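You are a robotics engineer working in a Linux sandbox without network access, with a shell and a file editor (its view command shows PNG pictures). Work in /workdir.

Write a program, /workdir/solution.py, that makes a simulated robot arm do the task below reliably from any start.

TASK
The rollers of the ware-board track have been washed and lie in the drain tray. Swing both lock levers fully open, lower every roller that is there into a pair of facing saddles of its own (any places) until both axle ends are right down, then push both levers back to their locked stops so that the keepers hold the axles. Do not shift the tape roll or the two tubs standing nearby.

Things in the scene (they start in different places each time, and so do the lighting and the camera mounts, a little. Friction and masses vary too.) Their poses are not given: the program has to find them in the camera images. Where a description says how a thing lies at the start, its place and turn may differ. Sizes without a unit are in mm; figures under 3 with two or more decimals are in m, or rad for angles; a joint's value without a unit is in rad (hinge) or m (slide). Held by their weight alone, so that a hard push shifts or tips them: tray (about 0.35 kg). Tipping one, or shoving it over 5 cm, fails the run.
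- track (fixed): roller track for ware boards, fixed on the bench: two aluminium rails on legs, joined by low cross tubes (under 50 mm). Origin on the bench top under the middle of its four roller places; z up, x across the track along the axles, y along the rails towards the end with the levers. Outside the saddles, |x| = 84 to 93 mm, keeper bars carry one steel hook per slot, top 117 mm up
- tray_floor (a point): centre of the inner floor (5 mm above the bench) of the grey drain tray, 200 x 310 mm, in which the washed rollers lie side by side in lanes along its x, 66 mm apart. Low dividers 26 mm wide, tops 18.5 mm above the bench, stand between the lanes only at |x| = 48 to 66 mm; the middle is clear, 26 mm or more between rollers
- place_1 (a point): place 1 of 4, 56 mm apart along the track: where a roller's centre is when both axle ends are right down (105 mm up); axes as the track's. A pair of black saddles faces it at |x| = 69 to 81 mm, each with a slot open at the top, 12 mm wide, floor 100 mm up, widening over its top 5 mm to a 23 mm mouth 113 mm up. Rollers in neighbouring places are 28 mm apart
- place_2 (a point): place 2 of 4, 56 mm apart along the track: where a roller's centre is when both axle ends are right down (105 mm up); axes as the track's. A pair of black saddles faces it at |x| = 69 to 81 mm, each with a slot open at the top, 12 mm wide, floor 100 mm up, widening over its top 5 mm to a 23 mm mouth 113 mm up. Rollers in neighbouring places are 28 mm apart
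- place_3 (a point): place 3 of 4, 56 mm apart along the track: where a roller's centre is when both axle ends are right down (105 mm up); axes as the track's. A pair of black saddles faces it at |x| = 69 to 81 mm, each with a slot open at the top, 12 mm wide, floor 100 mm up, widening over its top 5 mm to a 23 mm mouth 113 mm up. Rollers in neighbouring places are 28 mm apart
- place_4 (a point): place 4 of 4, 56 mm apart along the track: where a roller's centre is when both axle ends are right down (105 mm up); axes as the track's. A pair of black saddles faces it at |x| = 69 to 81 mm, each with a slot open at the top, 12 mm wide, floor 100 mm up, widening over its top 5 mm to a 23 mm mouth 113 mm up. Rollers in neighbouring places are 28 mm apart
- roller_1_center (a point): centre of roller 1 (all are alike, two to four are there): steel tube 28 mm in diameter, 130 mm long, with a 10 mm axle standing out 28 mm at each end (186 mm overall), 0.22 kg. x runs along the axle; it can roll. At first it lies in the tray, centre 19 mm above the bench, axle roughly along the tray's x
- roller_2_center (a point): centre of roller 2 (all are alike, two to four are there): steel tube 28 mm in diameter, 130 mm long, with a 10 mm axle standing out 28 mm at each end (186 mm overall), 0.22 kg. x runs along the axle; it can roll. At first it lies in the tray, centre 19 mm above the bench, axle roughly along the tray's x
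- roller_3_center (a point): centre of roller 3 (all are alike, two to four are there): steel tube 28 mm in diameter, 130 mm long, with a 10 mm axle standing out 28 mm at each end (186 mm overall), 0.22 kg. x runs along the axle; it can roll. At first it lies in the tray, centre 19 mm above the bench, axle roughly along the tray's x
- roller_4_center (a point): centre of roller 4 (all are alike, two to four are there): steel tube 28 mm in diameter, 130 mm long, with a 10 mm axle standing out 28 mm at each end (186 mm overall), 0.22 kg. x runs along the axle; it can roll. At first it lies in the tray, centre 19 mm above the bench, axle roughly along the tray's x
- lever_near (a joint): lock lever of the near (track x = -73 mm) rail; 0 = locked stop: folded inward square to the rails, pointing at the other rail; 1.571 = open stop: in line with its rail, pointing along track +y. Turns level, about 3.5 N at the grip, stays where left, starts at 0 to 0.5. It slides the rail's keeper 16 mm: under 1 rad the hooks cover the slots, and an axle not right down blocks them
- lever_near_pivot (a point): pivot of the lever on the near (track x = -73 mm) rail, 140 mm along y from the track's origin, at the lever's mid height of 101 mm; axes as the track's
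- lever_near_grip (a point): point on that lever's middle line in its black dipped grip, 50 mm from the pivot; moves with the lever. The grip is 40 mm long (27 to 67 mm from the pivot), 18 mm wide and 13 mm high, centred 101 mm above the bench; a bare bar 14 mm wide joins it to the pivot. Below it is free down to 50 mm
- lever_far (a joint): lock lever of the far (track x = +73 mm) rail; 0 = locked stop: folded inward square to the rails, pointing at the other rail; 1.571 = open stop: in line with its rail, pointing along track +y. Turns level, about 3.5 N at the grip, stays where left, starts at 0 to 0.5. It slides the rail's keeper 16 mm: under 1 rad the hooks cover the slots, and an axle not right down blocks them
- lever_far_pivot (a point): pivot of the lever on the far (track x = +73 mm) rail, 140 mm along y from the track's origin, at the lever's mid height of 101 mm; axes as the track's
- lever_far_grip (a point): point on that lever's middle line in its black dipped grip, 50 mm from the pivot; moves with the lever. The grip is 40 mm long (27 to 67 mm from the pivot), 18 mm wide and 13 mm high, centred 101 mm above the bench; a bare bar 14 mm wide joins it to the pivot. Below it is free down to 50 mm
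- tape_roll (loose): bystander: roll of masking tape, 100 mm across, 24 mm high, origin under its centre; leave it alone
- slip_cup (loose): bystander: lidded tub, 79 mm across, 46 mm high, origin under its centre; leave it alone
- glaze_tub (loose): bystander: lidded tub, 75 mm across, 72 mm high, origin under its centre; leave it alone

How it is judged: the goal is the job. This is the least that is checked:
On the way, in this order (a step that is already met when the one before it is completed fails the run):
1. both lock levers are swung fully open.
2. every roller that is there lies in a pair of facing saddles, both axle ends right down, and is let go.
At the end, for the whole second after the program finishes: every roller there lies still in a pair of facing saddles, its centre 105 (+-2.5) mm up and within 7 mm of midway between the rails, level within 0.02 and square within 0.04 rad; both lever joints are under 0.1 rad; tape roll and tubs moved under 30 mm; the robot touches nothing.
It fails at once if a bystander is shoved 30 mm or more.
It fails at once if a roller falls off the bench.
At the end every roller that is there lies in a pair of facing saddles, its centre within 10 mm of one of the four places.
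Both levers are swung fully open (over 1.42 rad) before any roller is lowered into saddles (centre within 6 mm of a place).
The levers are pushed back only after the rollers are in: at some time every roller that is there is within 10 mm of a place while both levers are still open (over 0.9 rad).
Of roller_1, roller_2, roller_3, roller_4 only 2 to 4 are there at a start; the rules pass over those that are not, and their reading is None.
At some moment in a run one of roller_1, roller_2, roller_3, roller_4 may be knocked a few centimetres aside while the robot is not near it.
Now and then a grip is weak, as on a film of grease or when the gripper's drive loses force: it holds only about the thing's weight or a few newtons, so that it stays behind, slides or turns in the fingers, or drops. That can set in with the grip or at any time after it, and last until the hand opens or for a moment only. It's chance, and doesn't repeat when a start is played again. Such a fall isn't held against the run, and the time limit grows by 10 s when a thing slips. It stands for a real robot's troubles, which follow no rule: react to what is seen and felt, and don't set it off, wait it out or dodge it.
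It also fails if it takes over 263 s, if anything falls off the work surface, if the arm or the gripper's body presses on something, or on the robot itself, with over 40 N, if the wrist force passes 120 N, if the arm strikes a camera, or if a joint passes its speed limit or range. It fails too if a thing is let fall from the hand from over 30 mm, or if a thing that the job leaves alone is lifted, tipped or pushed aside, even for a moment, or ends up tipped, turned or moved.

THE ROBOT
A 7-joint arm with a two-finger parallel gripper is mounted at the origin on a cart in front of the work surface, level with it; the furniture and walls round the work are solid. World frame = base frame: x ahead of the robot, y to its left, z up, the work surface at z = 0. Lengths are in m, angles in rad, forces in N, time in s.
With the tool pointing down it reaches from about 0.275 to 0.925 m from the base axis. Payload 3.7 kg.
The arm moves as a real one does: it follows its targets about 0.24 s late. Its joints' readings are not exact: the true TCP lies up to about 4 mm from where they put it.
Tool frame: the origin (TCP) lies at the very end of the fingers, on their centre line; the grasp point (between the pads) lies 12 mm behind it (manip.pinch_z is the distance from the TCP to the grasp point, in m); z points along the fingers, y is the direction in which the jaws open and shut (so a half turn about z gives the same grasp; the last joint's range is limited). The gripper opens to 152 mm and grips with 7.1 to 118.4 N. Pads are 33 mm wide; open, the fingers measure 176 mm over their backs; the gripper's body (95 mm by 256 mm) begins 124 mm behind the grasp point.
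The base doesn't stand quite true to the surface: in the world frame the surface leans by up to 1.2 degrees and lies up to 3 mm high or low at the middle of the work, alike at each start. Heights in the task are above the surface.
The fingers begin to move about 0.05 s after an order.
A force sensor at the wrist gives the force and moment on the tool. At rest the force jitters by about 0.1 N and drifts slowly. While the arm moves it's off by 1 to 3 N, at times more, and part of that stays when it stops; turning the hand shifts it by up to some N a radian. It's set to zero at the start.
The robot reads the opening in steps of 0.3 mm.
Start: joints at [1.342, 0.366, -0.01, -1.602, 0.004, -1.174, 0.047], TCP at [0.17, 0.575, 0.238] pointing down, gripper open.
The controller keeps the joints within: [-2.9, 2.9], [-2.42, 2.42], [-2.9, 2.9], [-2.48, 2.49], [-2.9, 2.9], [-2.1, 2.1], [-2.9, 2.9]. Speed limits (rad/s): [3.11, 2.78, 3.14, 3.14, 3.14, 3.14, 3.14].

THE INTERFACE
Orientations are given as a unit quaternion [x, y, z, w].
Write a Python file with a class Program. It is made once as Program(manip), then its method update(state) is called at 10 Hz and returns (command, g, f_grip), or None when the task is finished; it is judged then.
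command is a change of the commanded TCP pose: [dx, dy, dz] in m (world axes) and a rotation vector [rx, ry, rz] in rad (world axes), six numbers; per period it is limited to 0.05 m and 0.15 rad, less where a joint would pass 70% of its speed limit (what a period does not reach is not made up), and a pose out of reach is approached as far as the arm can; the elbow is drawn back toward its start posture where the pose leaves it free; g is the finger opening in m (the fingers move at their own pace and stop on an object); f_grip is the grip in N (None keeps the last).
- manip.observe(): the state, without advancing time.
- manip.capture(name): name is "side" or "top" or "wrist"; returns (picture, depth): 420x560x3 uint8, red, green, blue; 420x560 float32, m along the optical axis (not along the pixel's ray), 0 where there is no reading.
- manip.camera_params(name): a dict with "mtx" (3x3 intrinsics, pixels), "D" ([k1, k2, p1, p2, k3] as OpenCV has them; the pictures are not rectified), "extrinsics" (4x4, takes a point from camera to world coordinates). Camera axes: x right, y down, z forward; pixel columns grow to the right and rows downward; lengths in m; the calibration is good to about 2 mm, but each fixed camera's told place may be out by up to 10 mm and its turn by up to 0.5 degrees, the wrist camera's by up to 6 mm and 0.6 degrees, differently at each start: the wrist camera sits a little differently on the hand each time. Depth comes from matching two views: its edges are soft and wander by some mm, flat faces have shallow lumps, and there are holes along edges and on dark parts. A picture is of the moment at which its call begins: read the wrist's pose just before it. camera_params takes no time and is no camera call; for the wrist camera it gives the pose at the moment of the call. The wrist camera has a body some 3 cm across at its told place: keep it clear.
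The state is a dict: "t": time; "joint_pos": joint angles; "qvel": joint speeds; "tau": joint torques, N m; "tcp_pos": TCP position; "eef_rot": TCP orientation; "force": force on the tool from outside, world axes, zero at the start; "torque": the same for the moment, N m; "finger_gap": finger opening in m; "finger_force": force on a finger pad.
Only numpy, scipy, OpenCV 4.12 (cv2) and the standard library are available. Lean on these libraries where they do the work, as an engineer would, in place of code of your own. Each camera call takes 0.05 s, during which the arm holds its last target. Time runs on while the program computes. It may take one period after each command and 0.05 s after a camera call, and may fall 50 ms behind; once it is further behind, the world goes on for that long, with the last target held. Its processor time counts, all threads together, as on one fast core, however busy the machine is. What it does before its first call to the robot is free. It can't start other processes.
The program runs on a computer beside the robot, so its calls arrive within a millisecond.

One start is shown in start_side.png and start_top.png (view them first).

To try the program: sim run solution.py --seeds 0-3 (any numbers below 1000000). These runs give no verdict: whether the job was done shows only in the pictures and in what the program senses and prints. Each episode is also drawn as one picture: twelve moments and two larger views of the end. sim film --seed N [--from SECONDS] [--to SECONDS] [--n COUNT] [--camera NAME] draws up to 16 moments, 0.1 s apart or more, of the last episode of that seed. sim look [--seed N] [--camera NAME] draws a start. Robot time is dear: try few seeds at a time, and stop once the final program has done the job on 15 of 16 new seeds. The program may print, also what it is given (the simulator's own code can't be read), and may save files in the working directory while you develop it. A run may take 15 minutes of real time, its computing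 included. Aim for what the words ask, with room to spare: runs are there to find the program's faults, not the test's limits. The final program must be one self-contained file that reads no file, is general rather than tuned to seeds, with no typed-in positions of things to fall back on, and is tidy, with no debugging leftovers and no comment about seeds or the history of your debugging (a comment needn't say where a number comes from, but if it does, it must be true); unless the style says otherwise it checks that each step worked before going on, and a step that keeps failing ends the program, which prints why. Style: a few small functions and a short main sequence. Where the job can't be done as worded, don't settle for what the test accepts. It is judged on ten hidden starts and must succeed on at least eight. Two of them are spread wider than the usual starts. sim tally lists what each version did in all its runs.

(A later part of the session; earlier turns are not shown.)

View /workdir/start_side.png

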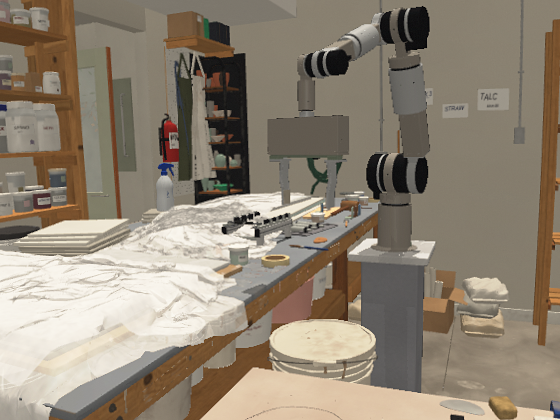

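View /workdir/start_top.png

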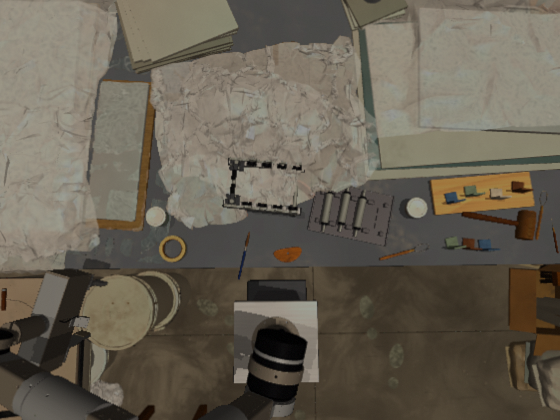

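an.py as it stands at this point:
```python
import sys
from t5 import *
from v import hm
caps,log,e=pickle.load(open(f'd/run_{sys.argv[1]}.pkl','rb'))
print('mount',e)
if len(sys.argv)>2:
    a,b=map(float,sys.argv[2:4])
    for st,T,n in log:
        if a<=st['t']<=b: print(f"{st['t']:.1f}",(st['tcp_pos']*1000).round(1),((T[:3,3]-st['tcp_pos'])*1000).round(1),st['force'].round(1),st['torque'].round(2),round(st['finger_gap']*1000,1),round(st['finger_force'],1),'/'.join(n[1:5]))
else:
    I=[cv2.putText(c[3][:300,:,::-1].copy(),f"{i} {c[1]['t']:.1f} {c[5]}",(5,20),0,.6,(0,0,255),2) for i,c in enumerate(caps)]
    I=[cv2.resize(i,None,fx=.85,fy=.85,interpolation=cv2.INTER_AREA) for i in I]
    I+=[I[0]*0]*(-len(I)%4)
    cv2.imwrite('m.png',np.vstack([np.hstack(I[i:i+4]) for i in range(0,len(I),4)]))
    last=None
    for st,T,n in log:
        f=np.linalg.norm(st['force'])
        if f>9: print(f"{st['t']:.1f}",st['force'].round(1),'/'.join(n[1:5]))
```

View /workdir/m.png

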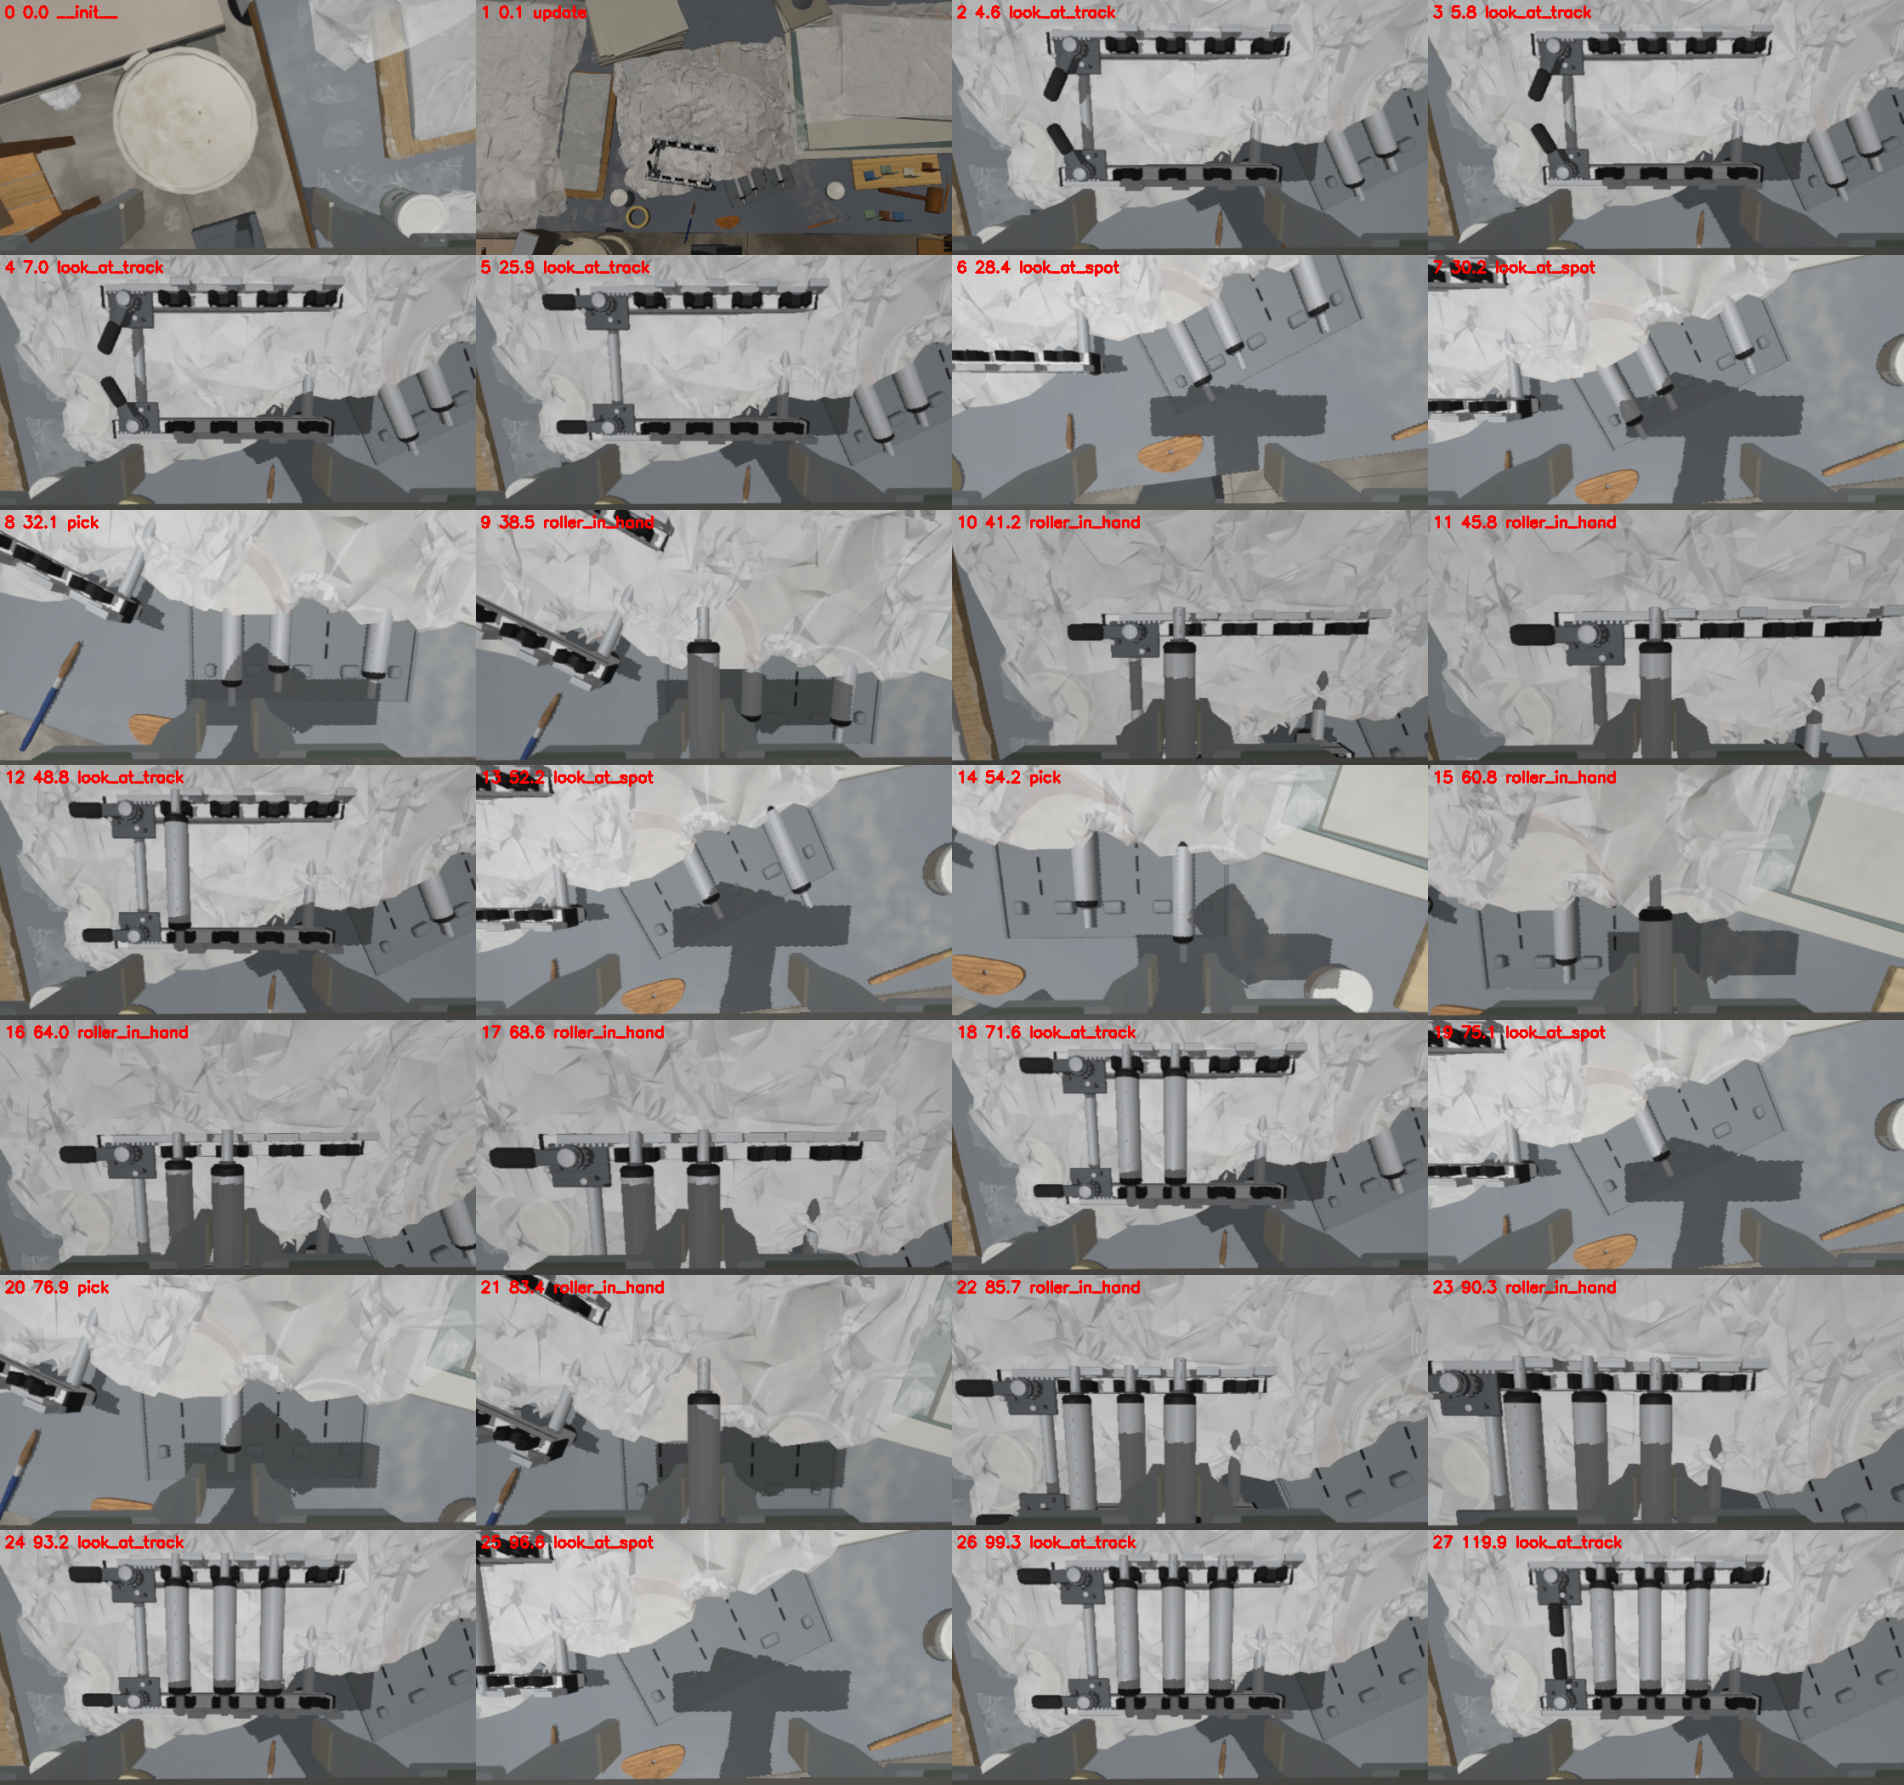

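```bash
cd /workdir; python3 an.py 0 101.5 108.6 | cut -c1-120 | awk 'NR%2'; python3 an.py 0 113 117.5 | cut -c1-120| awk 'NR%2'
```

```text
mount [-0.0039  0.0019  0.0008]
101.6 [505.9 327.1 159.5] [-1.9  2.9  0.1] [ 1.2 -0.7  0.2] [-0.12 -0.07 -0.01] 0.6 0.0 set_levers/push_lever/fingers/wa
101.8 [505.4 327.8 159.4] [-1.4  2.2 -4.1] [ 0.5 -0.2  0. ] [-0.08 -0.02 -0.01] 0.6 0.0 set_levers/push_lever/move/follo
102.0 [505.6 328.3 158.2] [ -1.7   1.7 -14.6] [ 0.6 -0.   0.3] [-0.08 -0.01 -0.01] 0.6 0.0 set_levers/push_lever/move/fo
102.2 [509.3 331.  153.3] [ -5.4  -1.  -25. ] [1.1 0.1 1.2] [-0.04 -0.08 -0.01] 0.6 0.0 set_levers/push_lever/move/follo
102.4 [506.8 329.3 138.7] [ -2.9   0.7 -24.6] [ 0.2 -0.6 -0.5] [-0.1  -0.   -0.01] 0.6 0.0 set_levers/push_lever/move/fo
102.6 [505.5 328.4 123.3] [ -1.5   1.6 -17.6] [ 0.1 -0.8 -0.3] [-0.09 -0.01 -0.  ] 0.6 0.0 set_levers/push_lever/move/fo
102.8 [505.  328.1 111.5] [-1.1  1.9 -6.8] [ 0.1 -0.3 -0.2] [-0.08 -0.   -0.  ] 0.6 0.0 set_levers/push_lever/move/follo
103.0 [505. 328. 106.] [-1.   2.  -1.4] [ 0.  -0.3 -0.4] [-0.09 -0.01 -0.  ] 0.6 0.0 set_levers/push_lever/move/follow
103.2 [505.1 328.  104.9] [ 2.4  0.3 -0.3] [ 0.3 -0.4  0. ] [-0.08 -0.01 -0.  ] 0.6 0.0 set_levers/push_lever/follow/ste
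103.4 [505.  326.8 104.4] [8.5 3.7 0.3] [ 0.6 -0.4  0.4] [-0.06 -0.06  0.  ] 0.6 0.0 set_levers/push_lever/follow/step
103.6 [506.8 327.9 101.7] [12.5  4.3  3.1] [-0.4 -1.  -0.9] [-0.12  0.03 -0.  ] 0.6 0.0 set_levers/push_lever/follow/ste
103.8 [512.2 330.1 102.6] [13.4  3.1  2.2] [-4.3 -1.7 -3.8] [-0.41  1.34 -0.05] 0.6 2.1 set_levers/push_lever/follow/ste
104.0 [520.6 330.6 103.6] [11.6  2.7  1.2] [-4.  -1.6 -2.8] [-0.42  1.35 -0.05] 0.6 2.0 set_levers/push_lever/follow/ste
104.2 [528.1 330.6 104.2] [10.9  1.9  0.6] [-4.6 -1.8 -1. ] [-0.46  1.36 -0.05] 0.6 1.8 set_levers/push_lever/follow/ste
104.4 [535.3 330.2 104.4] [10.8  0.6  0.4] [-4.3 -1.  -0.3] [-0.28  1.34 -0.05] 0.6 1.7 set_levers/push_lever/follow/ste
104.6 [542.7 328.6 104.6] [10.1 -0.8  0.1] [-4.5 -0.6 -0.5] [-0.12  1.31 -0.04] 0.6 1.6 set_levers/push_lever/follow/ste
104.8 [549.3 327.8 104.6] [10.1 -3.9  0.1] [-4.2  0.3  0.4] [ 0.01  1.16 -0.02] 0.6 1.4 set_levers/push_lever/follow/ste
105.0 [555.5 325.4 104.3] [10.  -6.4  0.2] [-3.7  0.2  0.3] [ 0.11  1.12 -0.02] 0.6 1.4 set_levers/push_lever/follow/ste
105.2 [562.3 320.6 104.3] [ 8.6 -7.6  0.1] [-3.4  0.9 -0. ] [ 0.26  1.06 -0.01] 0.6 1.4 set_levers/push_lever/follow/ste
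105.4 [568.3 315.2 104.2] [ 7.2 -9.  -0. ] [-3.3  1.4  0.3] [ 0.37  0.97 -0.  ] 0.6 1.3 set_levers/push_lever/follow/ste
105.6 [573.5 308.9 104. ] [  5.5 -10.3  -0.1] [-2.7  1.6  0.5] [0.46 0.88 0.  ] 0.6 1.3 set_levers/push_lever/follow/ste
105.8 [577.7 302.  103.9] [ 2.  -5.3  0. ] [-2.5  1.8  0.3] [0.52 0.76 0.  ] 0.6 1.2 set_levers/push_lever/follow/step
106.0 [580.2 297.3 103.8] [ 0.3 -3.   0. ] [-1.3  2.1  0.1] [0.56 0.49 0.01] 0.6 1.0 set_levers/push_lever/follow/step
106.2 [581.5 294.8 103.8] [-0.3 -3.  -0. ] [-1.7  2.1  0.1] [0.57 0.5  0.01] 0.6 1.0 set_levers/push_lever/follow/step
106.4 [582.6 292.6 103.8] [-0.9 -3.3 -0.1] [-1.8  2.1  0.2] [0.57 0.52 0.01] 0.6 1.0 set_levers/push_lever/follow/step
106.6 [583.6 290.4 103.8] [-1.4 -3.3 -0.2] [-1.6  2.3  0.1] [0.6  0.53 0.01] 0.6 1.1 set_levers/push_lever/follow/step
106.8 [584.5 288.3 103.7] [-1.7 -2.5 -0.1] [-0.3  2.2  1.8] [0.6  0.13 0.02] 0.6 1.2 set_levers/push_lever/follow/step
107.0 [583.9 286.  102.8] [-0.7 -1.7  0.8] [0.2 6.9 7.6] [ 1.91  0.01 -0.08] 0.6 3.7 set_levers/push_lever/follow/step
107.2 [583.9 285.9 102.7] [0. 0. 0.] [-1.4 11.2 10.3] [ 3.08  0.59 -0.13] 0.3 5.7 set_levers/push_lever/follow/wait
107.4 [583.9 285.9 102.7] [0. 0. 0.] [-1.7 11.6 10.4] [ 3.18  0.64 -0.13] 0.3 5.9 set_levers/push_lever/follow/wait
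107.6 [583.9 285.9 102.7] [-0.3  4.7  1. ] [-1.7 11.5 10.5] [ 3.18  0.64 -0.13] 0.3 5.9 set_levers/push_lever/move/follo
107.8 [583.9 285.9 102.7] [-0.3  4.7  1. ] [-1.6 11.5 10.5] [ 3.15  0.59 -0.12] 0.3 5.9 set_levers/push_lever/move/follo
108.0 [584.  285.9 102.7] [-0.3  4.7  7.8] [-1.2 11.1 10.6] [ 3.1   0.48 -0.09] 0.3 5.8 set_levers/push_lever/travel/ris
108.2 [583.9 285.9 102.7] [-0.3  4.7 40.5] [ 0.2 11.5  9.5] [ 3.23  0.11 -0.08] 0.3 6.1 set_levers/push_lever/travel/ris
108.4 [582.6 285.3 113.9] [ 1.1  5.3 36.1] [ 3.6 13.8 -5.2] [ 1.63 -0.42 -0.06] 0.3 0.0 set_levers/push_lever/travel/ris
108.6 [582.5 285.  137.8] [ 1.1  5.7 12.2] [ 0.3 -0.1  0.9] [-0.04 -0.03 -0.  ] 0.6 0.0 set_levers/push_lever/travel/ris
mount [-0.0039  0.0019  0.0008]
113.1 [693.2 307.5 103.7] [-12.3   5.3   1. ] [ 4.  -3.5 -1.1] [-0.92 -1.09  0.06] 0.6 1.7 set_levers/push_lever/follow/
113.3 [686.8 310.3 103.9] [-12.9   3.3   0.7] [ 4.5 -3.1  0.3] [-0.83 -1.14  0.05] 0.6 1.7 set_levers/push_lever/follow/
113.5 [679.5 312.6 103.8] [-12.9   0.7   0.8] [ 4.7 -2.3  0.6] [-0.64 -1.15  0.03] 0.6 1.6 set_levers/push_lever/follow/
113.7 [672.1 313.2 103.6] [-12.9  -1.4   0.9] [ 4.4 -1.7  0.4] [-0.49 -1.16  0.03] 0.6 1.5 set_levers/push_lever/follow/
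113.9 [664.7 312.6 103.5] [-12.8  -3.3   0.9] [ 4.9 -1.4  0. ] [-0.34 -1.18  0.02] 0.6 1.5 set_levers/push_lever/follow/
114.1 [657.3 310.9 103.5] [-12.5  -5.2   0.9] [ 4.6 -0.5  0.5] [-0.2  -1.15  0.01] 0.6 1.4 set_levers/push_lever/follow/
114.3 [650.1 308.  103.4] [-11.9  -7.1   0.8] [ 4.4 -0.2  0.6] [-0.06 -1.12  0.  ] 0.6 1.4 set_levers/push_lever/follow/
114.5 [643.2 304.  103.2] [-10.9  -8.8   0.8] [ 4.2 -0.1  0.5] [ 0.07 -1.08 -0.01] 0.6 1.3 set_levers/push_lever/follow/
114.7 [636.7 299.1 103.1] [-7.7 -8.1  0.8] [4.2 0.8 0.4] [ 0.19 -1.02 -0.01] 0.6 1.3 set_levers/push_lever/follow/step
114.9 [631.  294.7 103. ] [-3.5 -5.8  0.9] [3.2 0.6 0.1] [ 0.24 -0.87 -0.02] 0.6 1.2 set_levers/push_lever/follow/step
115.1 [628.  292.4 102.7] [-1.8 -5.7  1.1] [2.3 1.6 0.5] [ 0.38 -0.62 -0.02] 0.6 1.0 set_levers/push_lever/follow/step
115.3 [626.3 290.7 102.6] [-1.4 -6.2  1.1] [2.9 1.2 0.2] [ 0.38 -0.64 -0.02] 0.6 1.0 set_levers/push_lever/follow/step
115.5 [625.  287.7 102.5] [-1.2 -5.5  1.2] [0.7 2.4 1.1] [ 0.65 -0.12 -0.05] 0.6 1.4 set_levers/push_lever/follow/step
115.7 [623.8 284.2 102.3] [-1.  -3.4  1.2] [-1.6  3.   1.5] [ 0.87  0.59 -0.07] 0.6 1.6 set_levers/push_lever/follow/ste
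115.9 [623.2 281.7 102.3] [-1.3 -2.1  1.3] [-2.4  3.1  1. ] [ 0.88  0.78 -0.06] 0.6 1.6 set_levers/push_lever/follow/ste
116.1 [622.8 280.3 102.3] [-1.7 -2.   1.2] [-2.   4.3  0.2] [ 1.18  0.65 -0.07] 0.6 2.1 set_levers/push_lever/follow/ste
116.3 [622.8 280.3 102.4] [-2.6 -3.3  1.1] [ 0.1  6.4 -1.8] [ 1.81  0.06 -0.07] 0.6 3.4 set_levers/push_lever/follow/ste
116.5 [622.8 280.2 102.5] [-2.5 -3.2  1. ] [ 2.2  8.8 -3.4] [ 2.47 -0.53 -0.07] 0.3 4.7 set_levers/push_lever/follow/ste
116.7 [622.7 280.2 102.5] [-1.2  0.9  1.1] [ 3.1  9.9 -4.2] [ 2.77 -0.8  -0.08] 0.3 5.3 set_levers/push_lever/move/follo
116.9 [622.7 280.2 102.5] [0.1 5.  1.2] [ 3.3 10.2 -4.3] [ 2.83 -0.81 -0.08] 0.3 5.4 set_levers/push_lever/move/follow
117.1 [622.8 280.2 102.6] [0.  5.  1.1] [ 1.5  8.9 -5.9] [ 2.41 -0.32 -0.05] 0.3 4.5 set_levers/push_lever/move/follow
117.3 [623.1 280.2 103.2] [-0.3  5.  23.6] [ 0.   4.9 -4.9] [ 1.34  0.08 -0.02] 0.6 2.5 set_levers/look_at_track/rise/mo
117.5 [622.9 280.1 108.3] [-0.1  5.1 41.7] [ 1.5  5.3 -7.1] [ 1.58 -0.33 -0.01] 0.6 2.9 set_levers/look_at_track/rise/mo
```

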